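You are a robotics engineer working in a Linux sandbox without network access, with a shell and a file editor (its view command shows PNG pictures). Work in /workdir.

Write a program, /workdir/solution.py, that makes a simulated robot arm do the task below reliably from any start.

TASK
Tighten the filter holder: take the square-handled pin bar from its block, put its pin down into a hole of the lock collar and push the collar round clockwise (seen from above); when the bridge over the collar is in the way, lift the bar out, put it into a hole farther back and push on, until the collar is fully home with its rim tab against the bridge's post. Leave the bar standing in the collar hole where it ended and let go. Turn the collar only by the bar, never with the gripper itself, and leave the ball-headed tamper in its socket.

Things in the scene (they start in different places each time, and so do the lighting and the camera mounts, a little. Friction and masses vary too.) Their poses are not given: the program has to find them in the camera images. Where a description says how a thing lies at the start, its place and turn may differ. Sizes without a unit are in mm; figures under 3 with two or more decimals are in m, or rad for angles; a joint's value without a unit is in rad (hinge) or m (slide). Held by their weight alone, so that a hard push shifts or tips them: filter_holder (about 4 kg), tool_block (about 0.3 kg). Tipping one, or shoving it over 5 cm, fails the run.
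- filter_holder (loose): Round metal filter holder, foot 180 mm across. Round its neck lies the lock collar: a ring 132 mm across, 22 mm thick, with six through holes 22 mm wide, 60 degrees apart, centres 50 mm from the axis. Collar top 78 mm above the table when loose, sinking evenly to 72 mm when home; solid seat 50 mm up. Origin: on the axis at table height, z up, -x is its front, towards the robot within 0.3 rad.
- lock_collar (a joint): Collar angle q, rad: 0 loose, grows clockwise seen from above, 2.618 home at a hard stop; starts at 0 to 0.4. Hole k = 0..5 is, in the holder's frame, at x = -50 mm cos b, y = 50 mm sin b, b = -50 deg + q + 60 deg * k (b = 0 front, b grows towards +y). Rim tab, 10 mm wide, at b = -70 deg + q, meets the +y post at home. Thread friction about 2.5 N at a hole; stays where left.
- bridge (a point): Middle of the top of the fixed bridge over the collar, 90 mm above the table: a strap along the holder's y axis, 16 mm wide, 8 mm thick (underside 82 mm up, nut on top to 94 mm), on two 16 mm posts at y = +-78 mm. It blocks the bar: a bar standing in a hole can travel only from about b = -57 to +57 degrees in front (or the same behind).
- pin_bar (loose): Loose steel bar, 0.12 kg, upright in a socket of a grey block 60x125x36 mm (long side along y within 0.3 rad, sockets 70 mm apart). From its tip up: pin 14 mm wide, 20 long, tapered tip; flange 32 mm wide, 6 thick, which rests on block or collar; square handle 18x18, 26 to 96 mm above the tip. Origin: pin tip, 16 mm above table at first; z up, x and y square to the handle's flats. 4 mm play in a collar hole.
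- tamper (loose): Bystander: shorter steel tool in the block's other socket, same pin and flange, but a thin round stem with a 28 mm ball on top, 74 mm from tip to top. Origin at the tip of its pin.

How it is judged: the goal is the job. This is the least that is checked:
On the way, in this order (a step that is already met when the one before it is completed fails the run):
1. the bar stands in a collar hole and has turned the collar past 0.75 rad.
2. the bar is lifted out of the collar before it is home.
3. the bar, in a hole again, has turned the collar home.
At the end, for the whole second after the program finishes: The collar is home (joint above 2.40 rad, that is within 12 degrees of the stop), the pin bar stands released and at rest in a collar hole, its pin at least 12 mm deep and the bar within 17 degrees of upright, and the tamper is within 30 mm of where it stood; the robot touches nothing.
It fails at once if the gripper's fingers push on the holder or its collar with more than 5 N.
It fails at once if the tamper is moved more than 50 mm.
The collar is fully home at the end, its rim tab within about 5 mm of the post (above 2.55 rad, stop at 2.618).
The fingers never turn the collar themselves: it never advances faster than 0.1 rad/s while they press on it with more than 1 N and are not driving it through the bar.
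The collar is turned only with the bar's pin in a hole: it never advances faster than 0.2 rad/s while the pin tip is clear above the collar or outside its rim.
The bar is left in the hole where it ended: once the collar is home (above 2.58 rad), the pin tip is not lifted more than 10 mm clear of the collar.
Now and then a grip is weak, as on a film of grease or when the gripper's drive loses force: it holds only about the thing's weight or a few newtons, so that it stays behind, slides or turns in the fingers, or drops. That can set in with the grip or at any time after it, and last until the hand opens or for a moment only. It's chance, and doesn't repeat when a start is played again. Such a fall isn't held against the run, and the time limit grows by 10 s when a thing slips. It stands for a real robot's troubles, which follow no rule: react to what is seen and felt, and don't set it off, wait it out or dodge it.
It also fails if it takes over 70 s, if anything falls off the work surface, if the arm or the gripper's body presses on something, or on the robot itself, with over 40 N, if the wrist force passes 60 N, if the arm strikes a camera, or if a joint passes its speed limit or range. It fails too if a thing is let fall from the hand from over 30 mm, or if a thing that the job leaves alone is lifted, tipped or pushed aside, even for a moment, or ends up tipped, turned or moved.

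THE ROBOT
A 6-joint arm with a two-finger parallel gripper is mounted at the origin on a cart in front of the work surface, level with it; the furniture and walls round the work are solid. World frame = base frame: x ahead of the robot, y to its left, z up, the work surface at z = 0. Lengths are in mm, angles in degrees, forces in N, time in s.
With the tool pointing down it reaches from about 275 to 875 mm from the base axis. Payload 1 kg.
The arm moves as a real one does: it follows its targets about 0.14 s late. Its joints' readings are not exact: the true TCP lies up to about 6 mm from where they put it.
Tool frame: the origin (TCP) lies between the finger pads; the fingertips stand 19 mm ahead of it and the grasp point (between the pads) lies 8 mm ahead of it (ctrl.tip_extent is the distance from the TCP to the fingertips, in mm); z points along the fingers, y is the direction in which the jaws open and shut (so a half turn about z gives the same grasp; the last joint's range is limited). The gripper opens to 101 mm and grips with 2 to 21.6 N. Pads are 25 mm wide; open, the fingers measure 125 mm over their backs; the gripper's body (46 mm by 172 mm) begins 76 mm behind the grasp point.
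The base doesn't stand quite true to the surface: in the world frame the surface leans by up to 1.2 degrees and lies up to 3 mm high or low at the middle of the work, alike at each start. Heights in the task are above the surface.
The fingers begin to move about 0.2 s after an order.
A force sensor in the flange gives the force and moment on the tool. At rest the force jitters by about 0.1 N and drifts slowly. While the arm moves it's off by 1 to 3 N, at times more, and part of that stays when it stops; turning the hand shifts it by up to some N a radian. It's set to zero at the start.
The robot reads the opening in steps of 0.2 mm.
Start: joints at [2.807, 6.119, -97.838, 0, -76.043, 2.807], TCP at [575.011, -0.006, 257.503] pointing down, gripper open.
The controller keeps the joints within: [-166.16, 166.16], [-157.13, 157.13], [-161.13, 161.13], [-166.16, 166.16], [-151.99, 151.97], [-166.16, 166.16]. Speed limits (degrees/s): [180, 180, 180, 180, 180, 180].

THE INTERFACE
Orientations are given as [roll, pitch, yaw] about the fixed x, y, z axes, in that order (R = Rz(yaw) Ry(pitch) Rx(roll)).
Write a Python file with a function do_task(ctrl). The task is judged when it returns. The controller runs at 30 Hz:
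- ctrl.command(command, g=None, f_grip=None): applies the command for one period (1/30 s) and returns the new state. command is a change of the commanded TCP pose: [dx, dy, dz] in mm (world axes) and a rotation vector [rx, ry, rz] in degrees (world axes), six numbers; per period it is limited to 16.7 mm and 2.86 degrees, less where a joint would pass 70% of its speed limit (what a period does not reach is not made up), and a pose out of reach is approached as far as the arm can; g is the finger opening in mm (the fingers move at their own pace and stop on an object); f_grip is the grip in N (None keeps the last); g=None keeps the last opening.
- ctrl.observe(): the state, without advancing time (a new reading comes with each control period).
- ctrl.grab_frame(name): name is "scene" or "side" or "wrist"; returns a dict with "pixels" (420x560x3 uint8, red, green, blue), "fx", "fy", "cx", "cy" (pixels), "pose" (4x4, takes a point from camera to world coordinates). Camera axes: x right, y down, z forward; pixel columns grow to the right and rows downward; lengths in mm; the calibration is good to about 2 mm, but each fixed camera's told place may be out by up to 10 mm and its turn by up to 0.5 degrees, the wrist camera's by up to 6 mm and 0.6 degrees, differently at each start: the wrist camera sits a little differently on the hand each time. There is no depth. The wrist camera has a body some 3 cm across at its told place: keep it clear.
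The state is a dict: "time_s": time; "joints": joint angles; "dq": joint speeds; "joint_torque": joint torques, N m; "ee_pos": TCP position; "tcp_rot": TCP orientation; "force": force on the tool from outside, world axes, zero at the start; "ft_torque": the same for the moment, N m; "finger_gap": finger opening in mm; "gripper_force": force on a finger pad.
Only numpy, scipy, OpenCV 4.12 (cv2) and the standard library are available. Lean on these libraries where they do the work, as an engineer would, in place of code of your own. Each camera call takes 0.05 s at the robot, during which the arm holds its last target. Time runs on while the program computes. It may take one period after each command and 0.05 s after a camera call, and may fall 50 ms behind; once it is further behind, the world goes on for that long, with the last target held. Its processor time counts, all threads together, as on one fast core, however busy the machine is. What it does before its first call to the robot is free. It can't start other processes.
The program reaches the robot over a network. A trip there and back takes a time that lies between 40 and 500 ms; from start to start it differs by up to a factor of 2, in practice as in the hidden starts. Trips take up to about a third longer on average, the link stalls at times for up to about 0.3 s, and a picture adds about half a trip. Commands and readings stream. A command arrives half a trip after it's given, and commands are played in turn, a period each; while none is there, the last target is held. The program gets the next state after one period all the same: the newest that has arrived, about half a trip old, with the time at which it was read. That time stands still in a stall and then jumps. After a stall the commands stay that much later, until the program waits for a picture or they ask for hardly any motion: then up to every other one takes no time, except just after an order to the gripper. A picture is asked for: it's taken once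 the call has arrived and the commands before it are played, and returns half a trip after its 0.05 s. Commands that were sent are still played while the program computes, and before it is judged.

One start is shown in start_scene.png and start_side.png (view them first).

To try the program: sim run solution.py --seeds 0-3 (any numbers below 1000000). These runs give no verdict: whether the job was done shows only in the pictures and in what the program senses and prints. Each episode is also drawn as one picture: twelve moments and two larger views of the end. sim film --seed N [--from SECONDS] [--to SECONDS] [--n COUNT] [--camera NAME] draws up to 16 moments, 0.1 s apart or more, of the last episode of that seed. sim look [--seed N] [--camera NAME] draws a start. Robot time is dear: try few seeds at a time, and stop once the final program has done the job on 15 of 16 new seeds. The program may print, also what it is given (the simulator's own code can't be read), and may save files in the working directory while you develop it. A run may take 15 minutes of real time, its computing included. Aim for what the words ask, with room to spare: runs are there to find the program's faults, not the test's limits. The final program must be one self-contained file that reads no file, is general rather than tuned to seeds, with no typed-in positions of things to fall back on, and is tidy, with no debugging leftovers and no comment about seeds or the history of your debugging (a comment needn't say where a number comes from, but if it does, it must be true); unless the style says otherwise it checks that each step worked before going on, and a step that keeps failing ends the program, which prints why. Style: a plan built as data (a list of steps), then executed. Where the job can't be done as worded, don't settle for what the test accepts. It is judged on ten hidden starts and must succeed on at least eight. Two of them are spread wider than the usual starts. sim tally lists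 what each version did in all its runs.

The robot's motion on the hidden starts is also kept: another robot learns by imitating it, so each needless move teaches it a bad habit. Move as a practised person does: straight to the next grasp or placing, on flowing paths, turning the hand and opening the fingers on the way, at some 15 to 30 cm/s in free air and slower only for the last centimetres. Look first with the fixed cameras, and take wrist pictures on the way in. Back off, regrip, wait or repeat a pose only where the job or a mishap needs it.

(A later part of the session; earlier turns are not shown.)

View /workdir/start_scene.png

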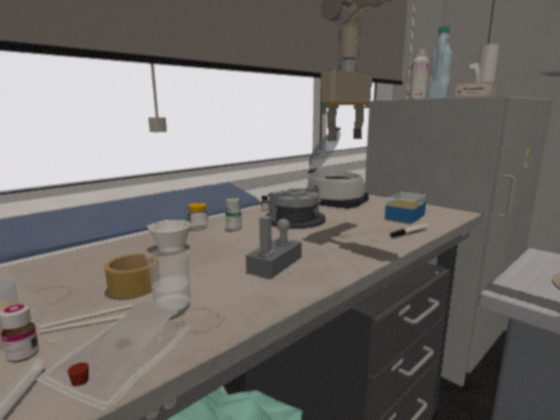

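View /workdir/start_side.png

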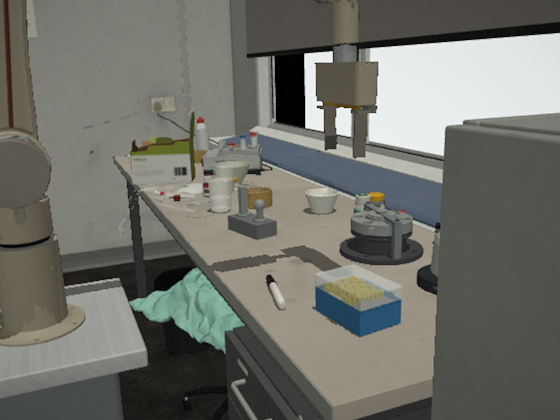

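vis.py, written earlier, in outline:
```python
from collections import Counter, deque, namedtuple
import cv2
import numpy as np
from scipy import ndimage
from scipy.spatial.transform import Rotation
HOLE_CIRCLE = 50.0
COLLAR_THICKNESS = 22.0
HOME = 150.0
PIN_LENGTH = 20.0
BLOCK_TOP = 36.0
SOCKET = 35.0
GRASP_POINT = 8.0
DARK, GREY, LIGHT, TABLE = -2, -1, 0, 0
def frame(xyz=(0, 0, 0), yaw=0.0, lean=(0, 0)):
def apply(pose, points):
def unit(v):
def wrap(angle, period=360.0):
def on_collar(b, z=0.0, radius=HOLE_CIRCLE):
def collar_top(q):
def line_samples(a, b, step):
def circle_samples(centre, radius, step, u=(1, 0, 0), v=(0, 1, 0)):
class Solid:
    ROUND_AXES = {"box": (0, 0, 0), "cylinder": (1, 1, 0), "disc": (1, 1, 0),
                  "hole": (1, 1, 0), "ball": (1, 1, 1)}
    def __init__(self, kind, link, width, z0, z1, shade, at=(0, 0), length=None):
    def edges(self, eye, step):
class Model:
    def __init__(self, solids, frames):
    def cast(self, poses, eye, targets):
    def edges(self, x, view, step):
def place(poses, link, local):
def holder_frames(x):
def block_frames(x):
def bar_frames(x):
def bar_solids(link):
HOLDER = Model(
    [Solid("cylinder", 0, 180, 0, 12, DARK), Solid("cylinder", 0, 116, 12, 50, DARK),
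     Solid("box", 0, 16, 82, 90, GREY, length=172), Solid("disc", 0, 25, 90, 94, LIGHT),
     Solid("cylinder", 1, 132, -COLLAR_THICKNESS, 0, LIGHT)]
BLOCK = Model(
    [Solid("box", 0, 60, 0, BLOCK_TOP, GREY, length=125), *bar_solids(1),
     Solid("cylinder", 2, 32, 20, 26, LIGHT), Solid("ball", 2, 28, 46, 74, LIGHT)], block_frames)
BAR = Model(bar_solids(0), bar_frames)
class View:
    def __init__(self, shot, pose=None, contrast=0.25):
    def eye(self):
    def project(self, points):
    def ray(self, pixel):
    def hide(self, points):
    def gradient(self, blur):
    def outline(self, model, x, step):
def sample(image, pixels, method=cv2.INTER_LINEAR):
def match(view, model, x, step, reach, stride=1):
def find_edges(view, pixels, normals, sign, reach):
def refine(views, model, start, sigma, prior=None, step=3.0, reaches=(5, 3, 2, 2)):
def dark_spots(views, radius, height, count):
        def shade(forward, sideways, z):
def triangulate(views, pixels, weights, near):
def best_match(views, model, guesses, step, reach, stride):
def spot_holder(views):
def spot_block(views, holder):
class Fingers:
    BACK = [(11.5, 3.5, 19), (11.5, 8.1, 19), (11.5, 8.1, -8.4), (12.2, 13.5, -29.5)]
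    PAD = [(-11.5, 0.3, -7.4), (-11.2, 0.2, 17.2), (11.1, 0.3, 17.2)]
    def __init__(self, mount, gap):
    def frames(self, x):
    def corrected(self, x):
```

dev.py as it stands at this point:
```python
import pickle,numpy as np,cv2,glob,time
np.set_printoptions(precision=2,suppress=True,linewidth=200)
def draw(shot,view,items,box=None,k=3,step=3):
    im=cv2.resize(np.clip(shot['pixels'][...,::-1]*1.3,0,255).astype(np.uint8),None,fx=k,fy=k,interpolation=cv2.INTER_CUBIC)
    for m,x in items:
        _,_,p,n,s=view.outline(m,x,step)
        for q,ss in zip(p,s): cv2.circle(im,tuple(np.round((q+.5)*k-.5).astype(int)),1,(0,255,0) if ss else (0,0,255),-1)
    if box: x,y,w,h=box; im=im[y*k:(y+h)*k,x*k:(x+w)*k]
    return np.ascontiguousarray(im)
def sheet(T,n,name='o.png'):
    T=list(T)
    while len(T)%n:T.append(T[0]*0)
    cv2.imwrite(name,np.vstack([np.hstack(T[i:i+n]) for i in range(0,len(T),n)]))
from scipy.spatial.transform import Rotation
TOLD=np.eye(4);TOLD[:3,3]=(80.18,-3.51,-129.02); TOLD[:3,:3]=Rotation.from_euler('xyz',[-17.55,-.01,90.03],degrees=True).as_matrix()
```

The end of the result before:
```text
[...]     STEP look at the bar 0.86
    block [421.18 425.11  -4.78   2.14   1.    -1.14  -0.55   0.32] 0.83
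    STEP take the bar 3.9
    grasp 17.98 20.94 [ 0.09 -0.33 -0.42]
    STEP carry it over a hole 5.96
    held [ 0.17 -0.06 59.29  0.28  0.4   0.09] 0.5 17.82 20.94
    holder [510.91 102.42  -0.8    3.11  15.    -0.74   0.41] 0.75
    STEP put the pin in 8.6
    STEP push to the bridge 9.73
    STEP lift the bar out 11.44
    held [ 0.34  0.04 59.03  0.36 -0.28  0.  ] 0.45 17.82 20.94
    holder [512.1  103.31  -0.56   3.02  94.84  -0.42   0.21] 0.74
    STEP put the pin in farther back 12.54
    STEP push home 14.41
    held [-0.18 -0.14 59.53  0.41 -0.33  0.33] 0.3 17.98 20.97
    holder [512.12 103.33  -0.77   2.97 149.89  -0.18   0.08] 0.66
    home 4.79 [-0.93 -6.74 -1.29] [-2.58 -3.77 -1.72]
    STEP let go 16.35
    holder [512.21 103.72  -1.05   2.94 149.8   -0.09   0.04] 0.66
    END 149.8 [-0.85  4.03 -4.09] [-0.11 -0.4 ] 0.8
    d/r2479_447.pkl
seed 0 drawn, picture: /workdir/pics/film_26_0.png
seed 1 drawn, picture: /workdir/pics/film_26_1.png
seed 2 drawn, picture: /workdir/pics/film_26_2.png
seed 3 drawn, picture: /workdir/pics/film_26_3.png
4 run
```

View /workdir/pics/film_26_1.png

```bash
cd /workdir; cat > tr.py <<'E'
import sys
from vis import *; from dev import *
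log,fr=pickle.load(open(sys.argv[1],'rb'))
a,b,st=[float(x) for x in sys.argv[2:5]]
print([(n,c,round(s['time_s'],1)) for n,f,s,c in fr])
for i,(c,s,g) in list(enumerate(log))[::int(st)]:
    if a<=s['time_s']<=b: print(i,round(s['time_s'],2),c[:3]+[575.01,0,257.5],round(c[5],1),s['ee_pos'],s['tcp_rot'][1:].round(1),s['force'],round(s['finger_gap'],1),round(s['gripper_force'],1))
W=[np.clip(f['pixels'][...,::-1]*1.3,0,255).astype(np.uint8) for n,f,s,c in fr if n=='wrist'][1:]
sheet(W[:9],3)
E
python3 tr.py d/r69423_411.pkl 7.3 17 4
```

View /workdir/o.png

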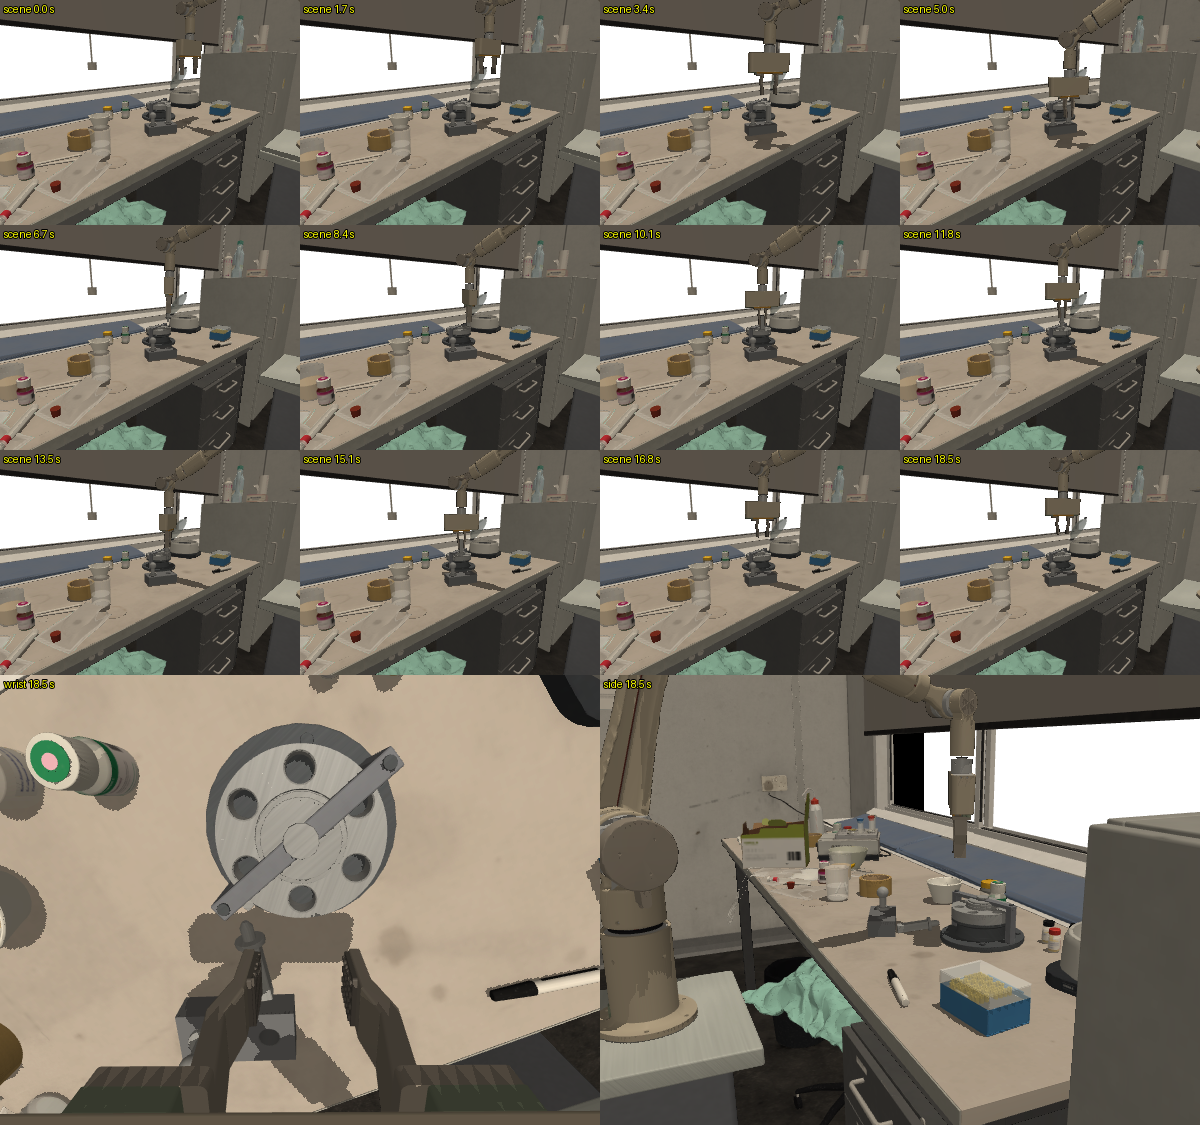

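```text
[('scene', 0, 0.2), ('side', 0, 0.5), ('wrist', 0, 0.7), ('wrist', 40, 2.9), ('wrist', 154, 7.1), ('wrist', 258, 11.1), ('wrist', 353, 14.7), ('wrist', 411, 17.0)]
156 7.41 [635.73  77.94 179.26] 56.5 [635.4   78.6  180.11] [-0.  56.5] [ 1.98  5.49 -0.91] 17.8 21.0
160 7.52 [636.02  77.42 171.01] 56.5 [635.52  78.37 180.12] [-0.  56.5] [ 1.74  5.79 -0.91] 17.8 21.0
164 7.67 [636.36  76.69 156.01] 56.5 [636.37  78.17 179.32] [-0.1 56.5] [ 2.24  5.17 -0.71] 17.8 21.0
168 7.8 [636.41  76.42 144.85] 56.5 [637.94  77.74 172.94] [-0.2 56.5] [1.87 5.45 1.35] 17.8 21.0
172 7.94 [636.4   76.29 136.92] 56.5 [635.98  76.63 155.51] [ 0.1 56.5] [3.22 5.25 0.17] 17.8 21.0
176 8.05 [636.39  76.18 130.05] 56.5 [635.53  76.26 145.65] [ 0.1 56.4] [ 1.6   6.53 -1.64] 17.8 21.0
180 8.17 [636.38  76.14 127.34] 56.5 [636.6   76.32 139.57] [ 0.  56.5] [ 2.98  5.55 -0.72] 17.8 21.0
184 8.33 [636.27  76.21 127.22] 56.3 [636.22  76.16 130.87] [ 0.  56.5] [ 2.39  5.42 -0.92] 17.8 21.0
188 8.47 [634.03  77.89 127.23] 53.3 [636.21  76.1  127.84] [ 0.  56.5] [ 2.43  5.73 -1.16] 17.8 21.0
192 8.59 [628.69  82.52 126.98] 45.5 [636.62  76.16 127.83] [-0.  56.1] [ 2.37  5.95 -0.74] 17.8 21.0
196 8.72 [623.4   88.49 126.55] 36.7 [634.4   76.71 126.76] [ 0.  53.2] [ 2.93  4.96 -1.51] 17.8 21.0
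200 8.86 [619.09  95.2  126.1 ] 28.0 [632.79  80.11 127.72] [-0.2 46.7] [ 4.89  1.88 -0.75] 17.8 21.0
204 8.99 [615.85 102.49 125.63] 19.2 [628.62  83.9  128.21] [-0.3 38.4] [ 4.88  0.46 -1.5 ] 18.0 21.0
208 9.13 [613.76 110.19 125.16] 10.4 [623.71  89.74 127.73] [-0.3 30.1] [ 3.76  0.12 -0.11] 18.0 21.0
212 9.26 [612.87 118.12 124.69] 1.7 [620.14  95.48 127.35] [-0.2 22.4] [ 3.6  -0.75 -0.15] 18.0 21.0
216 9.39 [613.2  126.09 124.21] -7.1 [617.02 102.56 126.75] [-0.2 13.8] [ 1.48 -2.46 -1.39] 18.0 21.0
220 9.54 [614.74 133.92 123.73] -15.9 [614.74 111.11 126.02] [-0.1  3.9] [ 0.93 -2.65 -0.43] 18.0 21.0
224 9.63 [617.45 141.42 123.26] -24.6 [614.02 116.46 125.4 ] [-0.1 -2.1] [-0.46 -3.98 -0.28] 18.0 21.0
228 9.81 [621.13 148.25 122.8 ] -33.1 [614.33 126.61 124.06] [ -0.1 -13.6] [-0.43 -5.05  1.11] 18.0 21.0
232 9.93 [623.81 152.23 122.52] -38.4 [615.77 133.61 123.15] [  0.  -21.8] [-2.25 -4.37 -0.79] 18.0 21.0
236 10.07 [624.25 152.81 122.49] -39.2 [618.25 140.65 122.1 ] [  0.  -30.3] [-3.16 -4.39 -0.43] 18.0 21.0
240 10.18 [623.56 151.88 123.26] -37.9 [620.48 145.2  121.41] [  0.  -35.5] [-4.39 -3.44  0.23] 17.8 21.0
244 10.33 [621.75 149.44 128.74] -34.5 [622.2  148.17 121.26] [  0.  -38.5] [-4.63 -4.15 -0.95] 17.8 21.0
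248 10.47 [621.08 148.71 142.34] -33.2 [622.65 149.02 121.56] [  0.  -37.6] [-3.77 -3.94 -1.78] 17.8 21.0
252 10.6 [621.1  148.9  155.23] -33.2 [622.24 148.96 127.69] [ -0.  -35.1] [-1.92 -3.24 -2.45] 17.8 21.0
256 10.73 [621.11 148.96 158.8 ] -33.2 [620.6  150.47 139.68] [  0.2 -33.7] [-4.12 -1.12 -2.26] 17.8 21.0
260 11.31 [621.11 148.56 158.83] -32.7 [620.8  149.12 158.3 ] [  0.  -33.2] [-3.48 -0.83 -1.3 ] 17.8 21.0
264 11.42 [621.21 144.59 158.67] -28.1 [620.83 149.07 158.35] [  0.  -33.2] [-3.16 -0.89 -1.48] 17.8 21.0
268 11.57 [621.39 137.05 158.37] -19.2 [620.98 148.44 158.61] [  0.  -32.3] [-3.39 -0.86 -1.41] 17.8 21.0
272 11.71 [621.58 129.1  158.05] -9.9 [621.76 146.05 159.4 ] [ -0. -29.] [-3.11 -1.33 -1.59] 17.8 21.0
276 11.83 [621.77 121.16 157.73] -0.6 [622.3  140.13 159.67] [ -0.1 -22.3] [-2.15 -0.74  0.42] 17.8 21.0
280 11.97 [621.96 113.22 157.41] 8.7 [622.35 131.9  159.14] [ -0.1 -12.9] [-0.87 -2.19 -0.45] 17.8 21.0
284 12.11 [622.15 105.27 157.09] 18.0 [622.64 123.95 158.95] [-0.1 -3.7] [ 0.06  0.85 -2.61] 17.8 21.0
288 12.22 [622.33  97.72 155.91] 26.9 [622.78 116.97 158.65] [-0.1  4.4] [-0.26  1.96  0.54] 17.8 21.0
292 12.38 [622.39  93.68 148.97] 31.5 [623.02 108.03 158.34] [-0.1 14.9] [ 0.9   1.02 -1.45] 17.8 21.0
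296 12.47 [622.37  93.2  139.87] 32.0 [623.28 102.16 157.99] [-0.1 21.7] [ 0.87  2.27 -1.1 ] 17.8 21.0
300 12.63 [622.33  93.13 132.1 ] 32.0 [624.    95.29 154.16] [-0.2 29.2] [1.68 2.85 0.61] 17.8 21.0
304 12.78 [622.31  93.07 126.01] 32.0 [623.62  93.51 144.88] [-0.2 31.4] [ 1.72  2.57 -0.11] 17.8 21.0
308 12.92 [622.3   93.05 124.33] 32.0 [622.8   93.24 135.  ] [-0.1 31.9] [ 2.78  3.13 -0.08] 17.8 21.0
312 13.03 [622.1   93.39 124.33] 31.5 [622.96  93.18 130.7 ] [-0. 32.] [0.41 2.84 2.81] 17.8 21.0
316 13.17 [620.24  96.88 124.31] 27.2 [624.91  93.36 130.92] [-0.3 32. ] [-0.1   3.07  7.21] 17.8 21.0
320 13.31 [617.29 103.77 124.  ] 18.8 [624.9   93.53 130.89] [-0.4 31.1] [0.18 3.18 8.43] 17.8 21.0
324 13.43 [615.26 111.39 123.58] 10.1 [624.5   94.7  130.91] [-0.4 27.3] [-0.03  0.57  8.19] 17.8 21.0
328 13.57 [614.41 119.22 123.16] 1.3 [622.82  97.52 130.92] [-0.4 20.8] [ 0.68 -3.15  8.77] 18.0 21.0
332 13.72 [614.76 127.09 122.74] -7.5 [620.11 102.56 130.85] [-0.3 11.6] [-1.37 -5.77  8.52] 18.0 21.0
336 13.82 [616.32 134.82 122.3 ] -16.2 [618.43 107.82 130.78] [-0.3  5.1] [-0.98 -7.53  8.87] 18.0 21.0
340 13.94 [618.98 142.15 121.88] -24.9 [617.03 115.22 130.7 ] [-0.2 -3. ] [-4.09 -5.93 11.34] 18.0 21.0
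344 14.11 [621.69 147.54 121.58] -31.6 [617.12 125.49 130.64] [ -0.2 -14. ] [-6.01 -6.8  13.26] 18.0 21.0
348 14.24 [622.98 149.66 121.51] -34.3 [618.76 133.77 130.57] [ -0.1 -22.6] [-8.42 -6.01 15.33] 18.0 21.0
352 14.38 [623.21 150.01 121.51] -34.8 [621.37 141.07 130.53] [ -0.2 -29.5] [-9.65 -4.75 14.62] 18.0 21.0
356 14.94 [622.79 149.41 121.53] -33.9 [623.34 145.23 130.48] [ -0.2 -34.8] [-9.92 -4.7  14.22] 18.0 21.1
360 15.07 [620.54 146.27 121.62] -29.4 [623.35 145.23 130.49] [ -0.2 -34.8] [-9.76 -4.76 14.4 ] 18.0 21.1
364 15.2 [618.74 143.73 121.7 ] -25.7 [623.2  145.   130.48] [ -0.2 -33.6] [-9.65 -5.52 13.32] 18.0 21.0
368 15.33 [618.55 143.47 121.71] -25.3 [622.69 144.27 130.48] [ -0.3 -29.9] [-7.88 -3.87 12.16] 18.0 21.0
372 15.47 [618.55 143.47 121.71] -25.3 [622.3  143.61 130.49] [ -0.4 -26.8] [-6.57 -2.68 11.48] 18.0 21.0
376 15.61 [618.55 143.47 121.71] -25.3 [622.16 143.36 130.49] [ -0.4 -25.6] [-6.12 -1.98 10.91] 17.8 21.0
380 15.72 [618.55 143.47 121.71] -25.3 [623.94 144.58 127.51] [ -0.7 -25.4] [-0.03 -0.03  0.01] 21.0 0.0
384 15.88 [618.55 143.47 121.99] -25.3 [616.91 142.72 118.85] [  0.2 -25.4] [-2.86 -1.37 -0.81] 37.6 0.0
388 16.01 [618.55 143.47 128.2 ] -25.3 [618.64 143.5  121.22] [ -0.  -25.3] [-2.32 -1.31  0.34] 39.9 0.0
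392 16.15 [618.55 143.47 143.93] -25.3 [617.94 143.39 120.61] [  0.1 -25.3] [-2.45 -0.84 -0.31] 39.9 0.0
396 16.27 [618.55 143.47 161.71] -25.3 [617.47 142.95 123.28] [  0.2 -25.4] [-2.36 -0.24 -0.97] 39.9 0.0
400 16.38 [618.55 143.47 179.49] -25.3 [616.95 143.07 130.64] [  0.2 -25.4] [-2.83 -1.11 -0.59] 39.9 0.0
404 16.54 [618.55 143.47 195.21] -25.3 [619.11 143.68 153.86] [ -0.1 -25.3] [-3.28 -1.1  -0.47] 39.9 0.0
408 16.67 [618.55 143.47 201.42] -25.3 [618.86 143.44 170.12] [ -0.  -25.4] [-2.8  -1.81 -0.23] 39.9 0.0
```

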